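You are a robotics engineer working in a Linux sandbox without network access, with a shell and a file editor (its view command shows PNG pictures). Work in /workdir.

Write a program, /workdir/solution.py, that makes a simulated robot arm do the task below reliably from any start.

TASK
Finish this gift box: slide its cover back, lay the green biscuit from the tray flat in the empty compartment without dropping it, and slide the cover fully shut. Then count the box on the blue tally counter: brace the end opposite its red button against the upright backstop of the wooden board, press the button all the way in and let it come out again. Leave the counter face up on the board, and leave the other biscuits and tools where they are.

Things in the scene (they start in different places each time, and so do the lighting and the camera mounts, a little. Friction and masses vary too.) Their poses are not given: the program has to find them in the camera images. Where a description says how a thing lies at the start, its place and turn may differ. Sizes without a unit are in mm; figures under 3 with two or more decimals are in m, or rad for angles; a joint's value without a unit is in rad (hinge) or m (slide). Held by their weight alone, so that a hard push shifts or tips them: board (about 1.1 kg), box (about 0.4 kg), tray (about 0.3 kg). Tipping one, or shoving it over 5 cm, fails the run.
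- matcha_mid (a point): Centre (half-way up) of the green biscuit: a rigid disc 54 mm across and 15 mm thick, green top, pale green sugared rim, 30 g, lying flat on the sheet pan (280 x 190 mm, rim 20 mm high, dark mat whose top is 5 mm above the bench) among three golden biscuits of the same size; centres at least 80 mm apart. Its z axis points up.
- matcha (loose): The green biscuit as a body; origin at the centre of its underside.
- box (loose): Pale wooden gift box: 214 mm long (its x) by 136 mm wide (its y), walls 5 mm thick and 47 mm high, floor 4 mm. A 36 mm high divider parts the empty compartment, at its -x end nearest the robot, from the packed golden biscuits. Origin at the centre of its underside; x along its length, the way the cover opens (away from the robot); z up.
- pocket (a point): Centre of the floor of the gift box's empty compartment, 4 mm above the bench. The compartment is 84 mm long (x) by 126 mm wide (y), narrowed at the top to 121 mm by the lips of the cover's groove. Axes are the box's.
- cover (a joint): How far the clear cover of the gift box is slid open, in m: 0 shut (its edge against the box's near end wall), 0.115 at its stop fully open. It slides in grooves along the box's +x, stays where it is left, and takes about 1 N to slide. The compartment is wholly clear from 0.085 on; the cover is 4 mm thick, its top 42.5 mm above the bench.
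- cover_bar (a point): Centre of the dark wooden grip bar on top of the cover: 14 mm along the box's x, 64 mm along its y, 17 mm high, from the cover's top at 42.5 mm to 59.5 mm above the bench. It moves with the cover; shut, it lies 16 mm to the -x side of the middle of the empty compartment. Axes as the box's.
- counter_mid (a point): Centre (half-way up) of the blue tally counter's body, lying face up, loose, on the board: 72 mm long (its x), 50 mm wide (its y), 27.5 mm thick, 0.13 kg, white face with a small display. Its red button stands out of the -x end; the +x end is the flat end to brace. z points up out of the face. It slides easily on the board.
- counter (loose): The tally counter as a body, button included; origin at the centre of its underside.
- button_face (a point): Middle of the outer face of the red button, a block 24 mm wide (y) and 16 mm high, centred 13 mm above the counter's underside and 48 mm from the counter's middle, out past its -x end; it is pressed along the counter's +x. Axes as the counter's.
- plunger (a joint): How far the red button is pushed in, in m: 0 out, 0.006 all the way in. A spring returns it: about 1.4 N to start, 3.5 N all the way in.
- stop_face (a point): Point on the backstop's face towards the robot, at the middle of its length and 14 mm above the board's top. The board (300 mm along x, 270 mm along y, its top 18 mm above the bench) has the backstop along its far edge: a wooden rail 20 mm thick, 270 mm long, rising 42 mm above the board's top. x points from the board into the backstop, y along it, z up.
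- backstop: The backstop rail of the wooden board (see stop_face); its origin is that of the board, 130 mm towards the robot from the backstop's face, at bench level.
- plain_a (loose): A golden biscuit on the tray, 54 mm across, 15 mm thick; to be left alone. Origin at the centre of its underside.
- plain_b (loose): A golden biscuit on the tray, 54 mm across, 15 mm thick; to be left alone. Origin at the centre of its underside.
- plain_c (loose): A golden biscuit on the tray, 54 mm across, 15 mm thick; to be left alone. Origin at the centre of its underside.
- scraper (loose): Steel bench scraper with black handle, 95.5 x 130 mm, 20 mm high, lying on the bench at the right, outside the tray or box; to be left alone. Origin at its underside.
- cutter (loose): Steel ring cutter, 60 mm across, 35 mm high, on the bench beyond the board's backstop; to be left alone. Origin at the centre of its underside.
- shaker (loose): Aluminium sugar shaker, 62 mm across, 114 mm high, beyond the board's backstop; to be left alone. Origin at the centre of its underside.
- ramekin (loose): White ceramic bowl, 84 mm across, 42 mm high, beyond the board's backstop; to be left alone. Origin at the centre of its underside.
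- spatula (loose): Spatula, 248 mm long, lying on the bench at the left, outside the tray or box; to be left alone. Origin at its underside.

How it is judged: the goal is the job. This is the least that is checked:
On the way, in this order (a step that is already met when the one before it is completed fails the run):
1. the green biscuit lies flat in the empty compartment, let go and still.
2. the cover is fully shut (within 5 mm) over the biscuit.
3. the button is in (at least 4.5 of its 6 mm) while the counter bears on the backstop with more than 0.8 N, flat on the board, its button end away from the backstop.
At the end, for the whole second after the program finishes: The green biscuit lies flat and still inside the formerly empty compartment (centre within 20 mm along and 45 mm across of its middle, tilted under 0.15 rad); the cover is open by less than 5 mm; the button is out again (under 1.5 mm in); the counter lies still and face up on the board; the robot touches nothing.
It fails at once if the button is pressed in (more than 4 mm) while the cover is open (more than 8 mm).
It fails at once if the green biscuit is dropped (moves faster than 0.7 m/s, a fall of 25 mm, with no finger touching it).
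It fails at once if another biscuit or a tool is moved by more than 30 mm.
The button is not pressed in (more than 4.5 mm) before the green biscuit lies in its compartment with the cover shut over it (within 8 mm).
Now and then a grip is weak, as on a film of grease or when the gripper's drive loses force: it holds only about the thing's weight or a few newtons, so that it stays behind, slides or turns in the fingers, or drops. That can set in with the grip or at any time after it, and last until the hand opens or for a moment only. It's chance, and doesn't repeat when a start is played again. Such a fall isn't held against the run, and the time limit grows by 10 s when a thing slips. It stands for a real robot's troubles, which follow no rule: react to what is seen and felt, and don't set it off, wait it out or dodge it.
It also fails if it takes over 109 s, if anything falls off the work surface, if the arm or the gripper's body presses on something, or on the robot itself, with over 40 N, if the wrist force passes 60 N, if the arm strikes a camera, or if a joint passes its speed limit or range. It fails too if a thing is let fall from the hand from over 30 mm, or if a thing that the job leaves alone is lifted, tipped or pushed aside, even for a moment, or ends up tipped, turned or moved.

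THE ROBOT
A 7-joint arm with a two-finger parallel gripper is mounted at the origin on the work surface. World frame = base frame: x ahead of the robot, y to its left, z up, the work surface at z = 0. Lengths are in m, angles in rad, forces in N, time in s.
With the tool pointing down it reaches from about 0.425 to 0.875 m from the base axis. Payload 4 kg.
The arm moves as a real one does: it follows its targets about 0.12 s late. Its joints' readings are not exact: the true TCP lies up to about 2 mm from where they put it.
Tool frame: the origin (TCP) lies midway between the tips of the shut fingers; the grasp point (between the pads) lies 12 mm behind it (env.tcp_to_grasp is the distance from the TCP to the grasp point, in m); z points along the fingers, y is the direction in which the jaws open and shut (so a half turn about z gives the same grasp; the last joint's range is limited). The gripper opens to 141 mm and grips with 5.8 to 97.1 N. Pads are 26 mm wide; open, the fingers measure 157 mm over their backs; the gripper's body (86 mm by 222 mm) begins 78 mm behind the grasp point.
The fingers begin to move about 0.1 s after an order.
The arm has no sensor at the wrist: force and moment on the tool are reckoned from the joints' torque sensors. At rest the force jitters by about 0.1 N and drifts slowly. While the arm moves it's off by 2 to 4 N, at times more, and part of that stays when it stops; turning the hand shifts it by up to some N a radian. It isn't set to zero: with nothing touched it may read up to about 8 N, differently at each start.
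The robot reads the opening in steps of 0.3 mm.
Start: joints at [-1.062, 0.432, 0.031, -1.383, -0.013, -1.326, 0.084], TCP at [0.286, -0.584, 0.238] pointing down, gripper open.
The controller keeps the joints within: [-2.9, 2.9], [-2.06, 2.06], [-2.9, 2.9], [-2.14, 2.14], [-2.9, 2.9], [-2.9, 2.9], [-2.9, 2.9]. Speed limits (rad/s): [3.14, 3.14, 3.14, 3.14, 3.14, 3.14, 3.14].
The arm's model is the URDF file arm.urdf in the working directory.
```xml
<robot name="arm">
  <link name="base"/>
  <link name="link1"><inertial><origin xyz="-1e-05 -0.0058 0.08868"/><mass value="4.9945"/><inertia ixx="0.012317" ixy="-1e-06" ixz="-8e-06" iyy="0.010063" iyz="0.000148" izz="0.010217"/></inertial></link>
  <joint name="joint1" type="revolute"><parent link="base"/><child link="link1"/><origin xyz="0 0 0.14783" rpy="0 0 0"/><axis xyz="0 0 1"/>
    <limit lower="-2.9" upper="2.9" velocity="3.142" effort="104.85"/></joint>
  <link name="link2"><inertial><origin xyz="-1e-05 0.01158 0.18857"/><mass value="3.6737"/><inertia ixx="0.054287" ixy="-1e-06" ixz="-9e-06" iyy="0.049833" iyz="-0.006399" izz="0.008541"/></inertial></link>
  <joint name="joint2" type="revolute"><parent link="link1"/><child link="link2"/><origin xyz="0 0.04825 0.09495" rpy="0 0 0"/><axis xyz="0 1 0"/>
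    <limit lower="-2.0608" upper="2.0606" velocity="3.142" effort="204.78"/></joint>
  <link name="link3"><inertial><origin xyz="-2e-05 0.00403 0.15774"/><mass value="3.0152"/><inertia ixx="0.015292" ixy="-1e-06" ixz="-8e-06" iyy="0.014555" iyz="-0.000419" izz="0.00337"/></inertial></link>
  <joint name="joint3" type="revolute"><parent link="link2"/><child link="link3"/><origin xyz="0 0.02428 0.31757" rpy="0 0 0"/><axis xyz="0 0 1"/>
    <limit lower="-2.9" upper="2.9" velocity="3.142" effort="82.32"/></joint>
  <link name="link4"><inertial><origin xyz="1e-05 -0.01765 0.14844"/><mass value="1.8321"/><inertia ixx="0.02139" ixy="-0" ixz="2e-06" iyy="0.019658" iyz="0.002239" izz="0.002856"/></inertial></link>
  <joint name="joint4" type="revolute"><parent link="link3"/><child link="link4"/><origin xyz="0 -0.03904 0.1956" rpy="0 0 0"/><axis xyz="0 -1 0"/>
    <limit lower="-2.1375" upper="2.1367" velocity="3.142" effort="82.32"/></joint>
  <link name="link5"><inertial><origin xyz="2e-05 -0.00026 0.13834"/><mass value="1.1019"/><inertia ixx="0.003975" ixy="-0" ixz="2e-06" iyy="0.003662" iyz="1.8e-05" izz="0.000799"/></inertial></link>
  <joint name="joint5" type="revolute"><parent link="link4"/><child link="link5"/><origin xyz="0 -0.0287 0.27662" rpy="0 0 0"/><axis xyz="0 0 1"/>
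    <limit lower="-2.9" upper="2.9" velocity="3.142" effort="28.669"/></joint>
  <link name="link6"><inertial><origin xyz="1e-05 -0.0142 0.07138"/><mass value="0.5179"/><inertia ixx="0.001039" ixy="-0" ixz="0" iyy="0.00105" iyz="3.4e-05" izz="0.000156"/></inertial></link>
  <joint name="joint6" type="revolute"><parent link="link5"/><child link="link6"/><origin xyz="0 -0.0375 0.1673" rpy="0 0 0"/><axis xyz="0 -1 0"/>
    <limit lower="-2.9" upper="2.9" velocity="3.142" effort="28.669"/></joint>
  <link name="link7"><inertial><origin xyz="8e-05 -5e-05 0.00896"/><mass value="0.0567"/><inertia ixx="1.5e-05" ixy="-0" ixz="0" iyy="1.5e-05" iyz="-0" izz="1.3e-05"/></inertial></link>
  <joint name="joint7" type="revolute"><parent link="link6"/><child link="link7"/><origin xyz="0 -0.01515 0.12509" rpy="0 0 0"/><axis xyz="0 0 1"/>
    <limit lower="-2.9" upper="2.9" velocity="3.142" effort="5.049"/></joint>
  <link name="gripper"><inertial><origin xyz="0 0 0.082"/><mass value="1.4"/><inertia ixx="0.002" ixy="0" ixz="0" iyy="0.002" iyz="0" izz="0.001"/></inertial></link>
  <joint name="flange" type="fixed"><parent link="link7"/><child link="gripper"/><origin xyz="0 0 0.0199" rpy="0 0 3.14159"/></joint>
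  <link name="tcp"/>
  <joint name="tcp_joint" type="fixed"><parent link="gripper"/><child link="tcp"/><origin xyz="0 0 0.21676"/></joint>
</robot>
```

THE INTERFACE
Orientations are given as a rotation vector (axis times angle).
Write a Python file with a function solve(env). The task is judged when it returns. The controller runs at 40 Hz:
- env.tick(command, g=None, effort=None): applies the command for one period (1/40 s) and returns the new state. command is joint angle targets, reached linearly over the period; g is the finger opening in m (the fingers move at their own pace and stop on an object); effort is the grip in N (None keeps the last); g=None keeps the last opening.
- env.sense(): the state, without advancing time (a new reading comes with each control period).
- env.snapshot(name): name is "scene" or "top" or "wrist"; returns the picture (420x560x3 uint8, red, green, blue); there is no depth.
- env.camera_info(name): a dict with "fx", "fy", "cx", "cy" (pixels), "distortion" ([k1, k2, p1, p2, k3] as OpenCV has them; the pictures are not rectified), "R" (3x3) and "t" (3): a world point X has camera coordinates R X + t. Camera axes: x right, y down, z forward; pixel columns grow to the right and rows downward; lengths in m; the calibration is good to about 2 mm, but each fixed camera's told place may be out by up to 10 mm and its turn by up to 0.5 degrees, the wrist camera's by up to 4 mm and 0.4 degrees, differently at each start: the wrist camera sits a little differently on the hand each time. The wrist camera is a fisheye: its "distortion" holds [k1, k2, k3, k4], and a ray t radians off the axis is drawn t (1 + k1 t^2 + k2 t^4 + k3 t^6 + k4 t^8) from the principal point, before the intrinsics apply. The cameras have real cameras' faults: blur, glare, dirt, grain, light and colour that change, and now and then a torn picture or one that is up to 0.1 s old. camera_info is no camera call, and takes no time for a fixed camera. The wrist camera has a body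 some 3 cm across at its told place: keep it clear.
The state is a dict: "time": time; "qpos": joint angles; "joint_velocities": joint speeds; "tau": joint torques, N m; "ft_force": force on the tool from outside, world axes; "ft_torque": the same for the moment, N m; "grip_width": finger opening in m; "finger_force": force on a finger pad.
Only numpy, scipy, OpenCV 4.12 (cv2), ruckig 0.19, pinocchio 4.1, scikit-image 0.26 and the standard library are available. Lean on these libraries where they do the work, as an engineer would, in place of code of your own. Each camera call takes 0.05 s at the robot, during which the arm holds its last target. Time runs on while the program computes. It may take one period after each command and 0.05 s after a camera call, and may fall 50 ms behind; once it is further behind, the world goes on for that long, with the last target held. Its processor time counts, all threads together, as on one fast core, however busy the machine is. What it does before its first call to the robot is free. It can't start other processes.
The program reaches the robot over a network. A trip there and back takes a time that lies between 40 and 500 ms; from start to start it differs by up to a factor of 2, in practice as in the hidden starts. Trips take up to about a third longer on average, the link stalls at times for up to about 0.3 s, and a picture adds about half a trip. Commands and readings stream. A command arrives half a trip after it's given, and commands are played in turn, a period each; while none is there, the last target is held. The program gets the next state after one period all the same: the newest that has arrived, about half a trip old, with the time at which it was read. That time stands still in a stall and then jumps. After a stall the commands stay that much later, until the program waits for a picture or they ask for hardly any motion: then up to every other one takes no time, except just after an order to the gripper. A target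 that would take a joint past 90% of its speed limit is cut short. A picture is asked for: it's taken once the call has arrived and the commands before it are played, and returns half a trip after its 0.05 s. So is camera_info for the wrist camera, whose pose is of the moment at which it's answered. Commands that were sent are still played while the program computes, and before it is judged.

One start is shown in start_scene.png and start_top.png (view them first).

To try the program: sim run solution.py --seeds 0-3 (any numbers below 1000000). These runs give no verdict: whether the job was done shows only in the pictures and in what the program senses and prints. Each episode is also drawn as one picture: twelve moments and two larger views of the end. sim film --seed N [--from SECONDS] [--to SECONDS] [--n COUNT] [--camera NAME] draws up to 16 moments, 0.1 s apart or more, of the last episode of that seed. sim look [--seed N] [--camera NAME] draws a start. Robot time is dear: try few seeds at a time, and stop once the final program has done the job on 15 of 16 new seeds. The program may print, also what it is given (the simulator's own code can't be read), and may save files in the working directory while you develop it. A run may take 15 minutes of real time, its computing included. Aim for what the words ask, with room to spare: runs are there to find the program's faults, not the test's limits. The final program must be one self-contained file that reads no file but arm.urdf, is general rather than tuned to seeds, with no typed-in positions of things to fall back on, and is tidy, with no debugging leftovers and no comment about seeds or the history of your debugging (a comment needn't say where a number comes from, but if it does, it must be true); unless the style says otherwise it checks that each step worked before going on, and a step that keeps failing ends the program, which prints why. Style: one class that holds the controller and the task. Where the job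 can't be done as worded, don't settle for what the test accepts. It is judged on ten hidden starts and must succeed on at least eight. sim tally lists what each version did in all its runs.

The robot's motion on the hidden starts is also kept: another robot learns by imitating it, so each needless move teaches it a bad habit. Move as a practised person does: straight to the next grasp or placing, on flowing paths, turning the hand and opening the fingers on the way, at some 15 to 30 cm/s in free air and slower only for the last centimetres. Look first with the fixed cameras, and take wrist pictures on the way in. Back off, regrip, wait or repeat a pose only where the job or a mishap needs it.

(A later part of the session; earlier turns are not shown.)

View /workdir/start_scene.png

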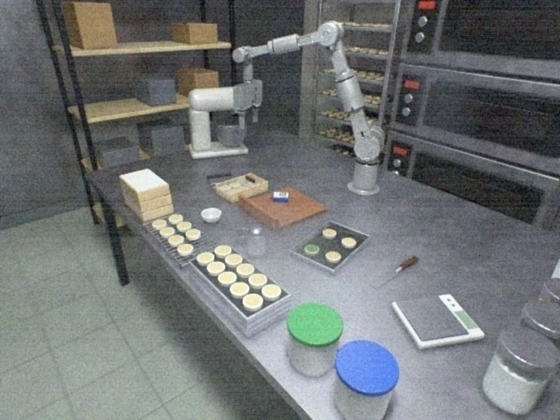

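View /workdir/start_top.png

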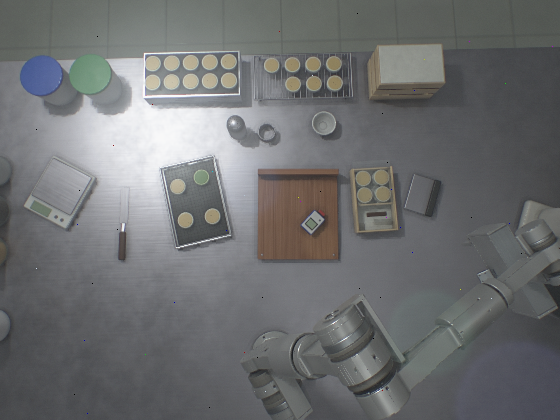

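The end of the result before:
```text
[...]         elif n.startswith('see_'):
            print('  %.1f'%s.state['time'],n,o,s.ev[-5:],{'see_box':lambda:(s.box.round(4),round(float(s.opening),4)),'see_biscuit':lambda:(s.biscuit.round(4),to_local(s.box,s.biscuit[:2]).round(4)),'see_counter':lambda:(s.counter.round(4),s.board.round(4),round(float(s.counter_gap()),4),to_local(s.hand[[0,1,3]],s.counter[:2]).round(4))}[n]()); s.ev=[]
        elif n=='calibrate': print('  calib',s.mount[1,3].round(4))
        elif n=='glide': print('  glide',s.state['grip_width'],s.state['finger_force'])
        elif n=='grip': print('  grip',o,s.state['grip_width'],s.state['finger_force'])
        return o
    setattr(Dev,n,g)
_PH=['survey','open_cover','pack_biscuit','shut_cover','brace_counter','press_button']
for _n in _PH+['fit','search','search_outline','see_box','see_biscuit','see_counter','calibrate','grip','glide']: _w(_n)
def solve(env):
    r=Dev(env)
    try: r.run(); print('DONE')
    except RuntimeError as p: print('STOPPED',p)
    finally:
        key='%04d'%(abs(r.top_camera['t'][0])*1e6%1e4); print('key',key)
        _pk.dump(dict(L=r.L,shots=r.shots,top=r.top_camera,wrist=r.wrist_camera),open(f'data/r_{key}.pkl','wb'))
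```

```bash
cd /workdir && sed -n 340,622p solution.py; cat t5.py
```

```text
        tool = self.forward(self.state["qpos"])
        view = SimpleNamespace(info=self.wrist_camera, pose=tool @ self.mount, fisheye=True)
        visible = np.ones(picture.shape[:2], np.float32)
        visible[BODY_ROW:] = 0
        inner = self.state["grip_width"] / 2
        for side in (-1, 1):
            corners = np.array([(x, side * y, z) for x in (-PAD_HALF - 0.002, PAD_HALF + 0.002)
                                for y in (inner - 0.002, inner + FINGER + 0.002) for z in (0, -0.07)])
            pixels = self.project(view, corners @ tool[:3, :3].T + tool[:3, 3])
            cv2.fillConvexPoly(visible, cv2.convexHull(pixels.round().astype(np.int32)), 0)
        return self.develop(view, picture, visible)

    @staticmethod
    def develop(view, picture, visible):
        """White-balance a picture on the steel bench, which fills most of it."""
        pixels = picture[::4, ::4].reshape(-1, 3).astype(np.float32)
        pixels = pixels[(pixels.min(1) > 20) & (pixels.max(1) < 245)]
        tint = np.median(pixels / pixels.mean(1, keepdims=True), axis=0) if len(pixels) else 1
        headroom = np.clip((255.0 - picture.max(2, keepdims=True)) / 30, 0, 1)
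        view.image = np.dstack([picture / (1 + (tint - 1) * headroom), visible]).astype(np.float32)
        return view

    def sample(self, view, xy, z, colour):
        """The colour at a 2-D array of world points, and whether each of them is in sight."""
        points = np.dstack([xy, np.broadcast_to(z, xy.shape[:2])])
        r, g, b, visible = cv2.split(cv2.remap(view.image, self.project(view, points), None, cv2.INTER_LINEAR))
        return colour(r, g, b), visible > 0.99

    def search(self, view, around, reach, z, colour, pattern, half, step, turns=(0.0,), floor=3):
        """Best match of a pattern within reach of a pose: (correlation, pose).

        A match with less contrast than floor is marked down.
        """
        margin = np.max([np.abs(rot(turn)) @ half for turn in turns], axis=0)
        size = np.ceil(margin / step).astype(int)
        cells = grid(margin + reach, step)
        plan, visible = self.sample(view, to_world(around, cells), z, colour)
        visible = visible.astype(np.float32)
        plan = (plan - plan.mean()) * visible
        patch = grid(margin, step)

        def total(image, kernel):
            return cv2.matchTemplate(image, kernel.astype(np.float32), cv2.TM_CCORR)

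        best = (-1.0, around)
        for turn in turns:
            local = patch @ rot(turn)
            window = in_rect(local, half)
            shape = gaussian_filter1d(gaussian_filter1d(1.0 * pattern(local), 0.7, 0), 0.7, 1) * window
            count = np.maximum(total(visible, window), 1)
            mean, shape_mean = total(plan, window) / count, total(visible, shape) / count
            spread = np.maximum(total(plan * plan, window) / count - mean ** 2, 0) + floor ** 2
            shape_spread = np.maximum(total(visible, shape ** 2) / count - shape_mean ** 2, 0.02)
            score = (total(plan, shape) / count - mean * shape_mean) / np.sqrt(spread * shape_spread)
            score *= np.minimum(count / (0.7 * window.sum()), 1)
            i, j = np.unravel_index(score.argmax(), score.shape)
            if score[i, j] > best[0]:
                centre = to_world(around, cells[i + size[0], j + size[1]])
                best = (float(score[i, j]), np.array([*centre, around[2] + turn]))
        return best

    def fit(self, view, pose, edges, colour, reaches, large=False):
        """Draw an outline onto the picture's edges: (share of it that agrees, pose).

        The apparent size of a large thing also corrects the height of the view's camera.
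        """
        pose = np.array(pose)
        for reach in reaches:
            points, normals = to_world(pose, edges[:, :2]), edges[:, 2:4] @ rot(pose[2]).T
            facing = ((view.pose[:2, 3] - points) * normals).sum(1) > 0
            z = np.where(facing, edges[:, 4], edges[:, 5])[:, None]
            offsets = np.arange(-reach - 0.001, reach + 0.0011, 0.00025)
            across = points[:, None] + offsets[:, None] * normals[:, None]
            along = normals[:, None, ::-1] * (-0.0015, 0.0015)
            samples = [self.sample(view, across + k * along, z, colour) for k in (-1, 0, 1)]
            seen = np.all([visible.all(1) for _, visible in samples], axis=0)
            if seen.sum() < 4:
                return 0.0, pose
            fall = -gaussian_filter1d(np.mean([value for value, _ in samples], 0), 3, 1, order=1, mode="nearest")
            if fall.ndim == 3:
                fall = np.linalg.norm(fall, axis=2)
            fall, arms, normals = fall[seen, 4:-4], points[seen] - pose[:2], normals[seen]
            found, strength = offsets[4:-4][fall.argmax(1)], fall.max(1)
            trust = np.clip(strength / max(np.median(strength), 0.1), 0, 1)
            outward = ((points[seen] - view.pose[:2, 3]) * normals).sum(1) / (view.pose[2, 3] - z[seen, 0])
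            rows = np.c_[normals, arms[:, 0] * normals[:, 1] - arms[:, 1] * normals[:, 0], -outward * large]
            miss = np.zeros(len(rows))
            for _ in range(6):
                weighted = rows.T * trust / (1 + (miss / 0.0008) ** 2)
                change = np.linalg.solve(weighted @ rows + np.diag([0.05, 0.05, 1e-5, 0.2]), weighted @ found)
                miss = found - rows @ change
            pose += change[:3]
            view.pose[2, 3] += change[3]
        return float(np.mean((np.abs(miss) < 0.0013) & (strength > 0.2))), pose

    def look(self, see, what=None, settle=0.2):
        """Take wrist pictures, searching ever wider, until see(view, reach) makes sense of one.

        Failing that the task ends, if the thing is named; otherwise the answer is False.
        """
        for attempt, reach in enumerate((0.03, 0.06, 0.10)):
            if see(self.wrist_view(0 if attempt else settle), reach):
                return True
        if what:
            raise RuntimeError(f"the wrist camera cannot make out {what}")
        return False

    def hide(self, view, pose, half, z):
        """Mask a thing out of a picture."""
        corners = np.c_[to_world(pose, CORNERS * half), np.full(4, z)]
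        mask = np.zeros(view.image.shape[:2], np.uint8)
        cv2.fillConvexPoly(mask, cv2.convexHull(self.project(view, corners).round().astype(np.int32)), 1)
        view.image[mask > 0, 3] = 0

    def search_outline(self, view, around, reach, edges, colour, step, turns):
        """Best match of an outline by edge direction, which outlasts colours in a strong light: (score, pose)."""
        z = edges[:, 5].mean()
        eye = to_local(around, view.pose[:2, 3])
        outlines = []
        for turn in turns:
            points, normals = edges[:, :2] @ rot(turn).T, edges[:, 2:4] @ rot(turn).T
            heights = np.where(((eye - points) * normals).sum(1) > 0, edges[:, 4], edges[:, 5])
            points += ((heights - z) / (view.pose[2, 3] - heights))[:, None] * (points - eye)
            outlines.append((np.round(points / step).astype(int), (normals @ (1, 1j)) ** 2 / len(edges)))
        size = np.max([np.abs(index) for index, _ in outlines], axis=(0, 1))
        cells = grid(size * step + reach, step)
        plan, visible = self.sample(view, to_world(around, cells), z, colour)
        plan = cv2.GaussianBlur(plan, (0, 0), max(0.6, 0.001 / step))
        slope = np.atleast_3d(cv2.Sobel(plan, -1, 0, 1) + 1j * cv2.Sobel(plan, -1, 1, 0)) / 8
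        energy = (np.abs(slope) ** 2).sum(2)
        field = (slope ** 2).sum(2) / (energy + np.clip(np.median(energy), 1.5, 25)) * visible
        field = np.dstack([field.real, field.imag]).astype(np.float32)
        best = (-1.0, around)
        for turn, (index, direction) in zip(turns, outlines):
            kernel = np.zeros((*(2 * size + 1), 2), np.float32)
            np.add.at(kernel, tuple((index + size).T), np.c_[direction.real, direction.imag])
            in_sight = cv2.matchTemplate(visible.astype(np.float32), np.linalg.norm(kernel, axis=2), cv2.TM_CCORR)
            score = cv2.matchTemplate(field, kernel, cv2.TM_CCORR) / np.maximum(in_sight, 0.5 if view.fisheye else 1)
            i, j = np.unravel_index(score.argmax(), score.shape)
            if score[i, j] > best[0]:
                centre = to_world(around, cells[i + size[0], j + size[1]])
                best = (float(score[i, j]), np.array([*centre, around[2] + turn]))
        return best

    def search_counter(self, view, around, reach, turns):
        score, pose = self.search(view, around, reach, COUNTER_TOP, white, counter_pattern,
                                  (0.042, 0.031), 0.002 if view.fisheye else 0.003, turns)
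        button = grid((0.002, 0.008), 0.002) + (BUTTON_X + 0.005, 0)
        (behind, seen), (ahead, _) = (self.sample(view, to_world(pose, s * button), BUTTON_TOP, red)
                                      for s in (1, -1))
        if seen.all() and ahead.mean() > behind.mean() + 10:
            pose[2] += np.pi
        pose[2] = wrap(pose[2])
        return score, pose

    def survey(self):
        """Rough poses of everything, from the top camera."""
        for _ in range(TRIES):
            view = self.top_view()
            turns = np.radians(np.arange(-18, 19, 3))
            scores = {}
            scores["board"], self.board = self.search(
                view, *WORKSPACE, 0.025, orange, board_pattern, (0.170, 0.155), 0.006, turns)
            scores["green biscuit"], self.biscuit = self.search(
                view, *WORKSPACE, TRAY_RIM, green, biscuit_pattern, (0.040, 0.040), 0.004)
            scores["tray"], self.tray = self.search_outline(
                view, self.biscuit, (0.12, 0.11), TRAY_EDGES, any_colour, 0.003, np.radians(np.arange(-44, 45, 2)))
            scores["counter"], self.counter = self.search_counter(
                view, self.board, (0.12, 0.12), np.radians(np.arange(0, 360, 8)))
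            self.tray = self.fit(view, self.tray, TRAY_EDGES, white, (0.009, 0.005))[1]
            self.golden = self.find_golden(view)
            self.hide(view, self.board, np.add(BOARD_HALF, 0.008), 0.025)
            self.hide(view, self.tray, TRAY_HALF, TRAY_RIM)
            scores["box"], self.box = self.search_outline(view, *WORKSPACE, BOX_EDGES, any_colour, 0.004, turns)
            self.opening = self.find_bar(view, self.box)[1]
            missing = [name for name, score in scores.items() if score < 0.35]
            if not missing:
                return
        raise RuntimeError("the top camera cannot find the " + ", ".join(missing))

    def find_golden(self, view):
        """Centres of the three golden biscuits: the brightest discs on the tray besides the green one."""
        cells = grid((0.132, 0.087), 0.002)
        plan = self.sample(view, to_world(self.tray, cells), TRAY_RIM, white)[0]
        disc = biscuit_pattern(grid((0.03, 0.03), 0.002)).astype(np.float32)
        plan = cv2.filter2D(plan, -1, disc - disc.mean(), borderType=cv2.BORDER_REPLICATE)
        plan[~in_rect(cells, (0.112, 0.066))] = -np.inf
        centres = [to_local(self.tray, self.biscuit[:2])]
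        for _ in range(3):
            plan[in_disc(cells, 0.060, centres[-1])] = -np.inf
            centres.append(cells[np.unravel_index(plan.argmax(), plan.shape)])
        return to_world(self.tray, centres[1:])

    def find_bar(self, view, box):
        """How far the cover is open: (score, opening). Contrast counts, to tell the bar from its shadow."""
        score, bar = self.search(view, shifted(box, BAR_SHUT_X + COVER_STOP / 2), (COVER_STOP / 2 + 0.004, 0.004),
                                 0.052, dark, lambda p: in_rect(p, (0.008, 0.032)), (0.018, 0.040), 0.002, floor=25)
        if view.fisheye:
            bar = self.search_outline(view, bar, (0.010, 0.002), BAR_EDGES, any_colour, 0.001, (0.0,))[1]
            bar = self.fit(view, bar, BAR_EDGES, dark, (0.002, 0.0015))[1]
        return score, to_local(box, bar[:2])[0] - BAR_SHUT_X

    def see_box(self, view, reach):
        """Refine the box's pose and the cover's opening."""
        score, box = self.search_outline(view, self.box, (reach, reach), BOX_EDGES, any_colour, 0.002,
                                         np.radians(np.arange(-8, 9, 2)))
        share, box = self.fit(view, box, BOX_EDGES, any_colour, (0.003, 0.002, 0.0015), large=True)
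        bar_score, opening = self.find_bar(view, box)
        if score < 0.4 or share < 0.5 or bar_score < 0.1:
            return False
        self.box, self.opening = box, opening
        return True

    def see_biscuit(self, view, reach):
        """Refine the green biscuit's position; its height follows from what it lies on.

        A strong light bleaches its colour; then it is the disc nearest to where it should be.
        """
        greenness, biscuit = self.search(view, self.biscuit, (reach, reach), self.support(self.biscuit[:2]) + BISCUIT_H,
                                         green, biscuit_pattern, (0.034, 0.034), 0.002)
        if greenness < 0.62:
            biscuit = self.biscuit
        span = 0.028 if greenness < 0.62 else 0.010
        foot = self.support(biscuit[:2])
        top = foot + BISCUIT_H
        edges = np.vstack([disc_edges((0, 0), BISCUIT_TOP_R, top, top), disc_edges((0, 0), BISCUIT_R, foot, top)])
        score, biscuit = self.search_outline(view, biscuit, (span, span), edges, any_colour, 0.001, (0.0,))
        if greenness < 0.62 and score < 0.5:
            return False
        self.biscuit = biscuit
        return True

    def see_tray(self, view, reach):
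        """Refine the positions of the green biscuit, its neighbours and the tray's rim."""
        rough = self.biscuit[:2].copy()
        if not self.see_biscuit(view, reach):
            return False
        self.golden += self.biscuit[:2] - rough
        self.tray[:2] += self.biscuit[:2] - rough
        share, tray = self.fit(view, self.tray, TRAY_EDGES, white, (0.008, 0.004, 0.003))
        if share > 0.4:
            self.tray = tray
        return True

    def see_counter(self, view, reach):
        """Refine the poses of the counter and the board."""
        board = self.search_outline(view, self.board, (reach, reach), BOARD_EDGES, warm, 0.005,
                                    np.radians(np.arange(-6, 7, 2)))[1]
        board_share, board = self.fit(view, board, BOARD_EDGES, warm, (0.010, 0.006, 0.004), large=True)
        turns = np.arange(-20, 21, 4) if reach < 0.05 else np.arange(0, 360, 6)
        score, counter = self.search_counter(view, self.counter, (reach, reach), np.radians(turns))
        share, counter = self.fit(view, counter, COUNTER_EDGES, white, (0.0025, 0.0015, 0.0015))
        if board_share < 0.45 or score < 0.42 or share < 0.55:
            return False
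        self.counter, self.board = counter, board
        return True

    def see_button_out(self, view, reach):
        """Whether the counter lies face up with its button's face back in its place."""
        if not self.see_counter(view, reach):
            return False
        button = self.fit(view, self.counter, BUTTON_EDGES, red, (0.006, 0.002))[1]
        return to_local(self.counter, button[:2])[0] < BUTTON_TRAVEL / 2

    # ------------------------------------------------------------ the surroundings

    def solids(self, xy):
        """(signed distance from the points, height of its top) of each solid on the bench."""
        tray, box, board = (to_local(pose, xy) for pose in (self.tray, self.box, self.board))
        pan, case = rect_distance(tray, TRAY_HALF), rect_distance(box, (0.107, 0.068))
        pocket = rect_distance(box, (0.042, 0.0605), (POCKET_X, 0))
        return [(pan, TRAY_MAT), (np.maximum(pan, -pan - 0.006), TRAY_RIM),
                *((np.linalg.norm(xy - c, axis=-1) - BISCUIT_R, TRAY_MAT + BISCUIT_H) for c in self.golden),
                (case, POCKET_FLOOR), (np.maximum(case, -pocket), COVER_TOP),
                (np.maximum(case, -case - 0.0075), WALL_TOP),
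                (rect_distance(box, BAR_HALF, (BAR_SHUT_X + self.opening, 0)), BAR_TOP),
                (rect_distance(board, BOARD_HALF), BOARD_TOP),
                (rect_distance(board, (0.010, 0.135), (STOP_X + 0.010, 0)), STOP_TOP),
                (rect_distance(to_local(self.counter, xy), COUNTER_HALF), COUNTER_TOP)]

    def support(self, xy):
        """Height of the surface at a point."""
        return max([0.0] + [top for distance, top in self.solids(xy) if distance < 0])
from off import *
e=Env(); r=GiftBoxRobot(e)
R=[];QM=[];V=[]
for s in range(120):
    e=Env(); r=GiftBoxRobot(e); e.img=cv2.imread(f'tops/{s}.png')[...,::-1].copy(); r.survey()
    g=r.biscuit_grasp(.072); f=np.array([(x,sd*(.036+y)) for sd in(-1,1) for y in(0,.008) for x in np.linspace(-.013,.013,5)])
    R.append(min(d.min() for d,t in r.solids(to_world(g[PLAN],f)) if t>g[2]))
    Q=[]; e.tick=lambda q,*a:(Q.append(q),e.st)[1]
    r.travel(hand_at(r.box,BAR_SHUT_X,.095),0); r.move((r.above(.047),.1),(hand_at(r.box,.03,.047),.1)); r.travel(g+(0,0,.087,0),0); r.move((g,.15))
    r.travel(hand_at(r.box,POCKET_X,.078),0); r.move((r.above(.0075),.12)); r.travel(hand_at(r.box,BAR_SHUT_X-.006,.078),0); r.move((r.above(.047),.1))
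    r.travel(r.counter_grasp(.095),0); r.move((r.counter_grasp(.031),.15)); T=r.forward(r.q); ye=abs(wrap(np.arctan2(T[1,0],T[0,0])-r.hand[3]))
    lane=shifted(r.board,.094); r.move((hand_at(lane,-.024,.036),.18)); Q=np.array(Q); QM.append(np.r_[np.abs(Q).max(0),ye]); V.append(np.abs(np.diff(Q,axis=0)).max()*40)
print(np.argsort(R)[:10],'room',np.sort(R)[:10],'\nq',np.max(QM,0),'\nv',max(V))
```

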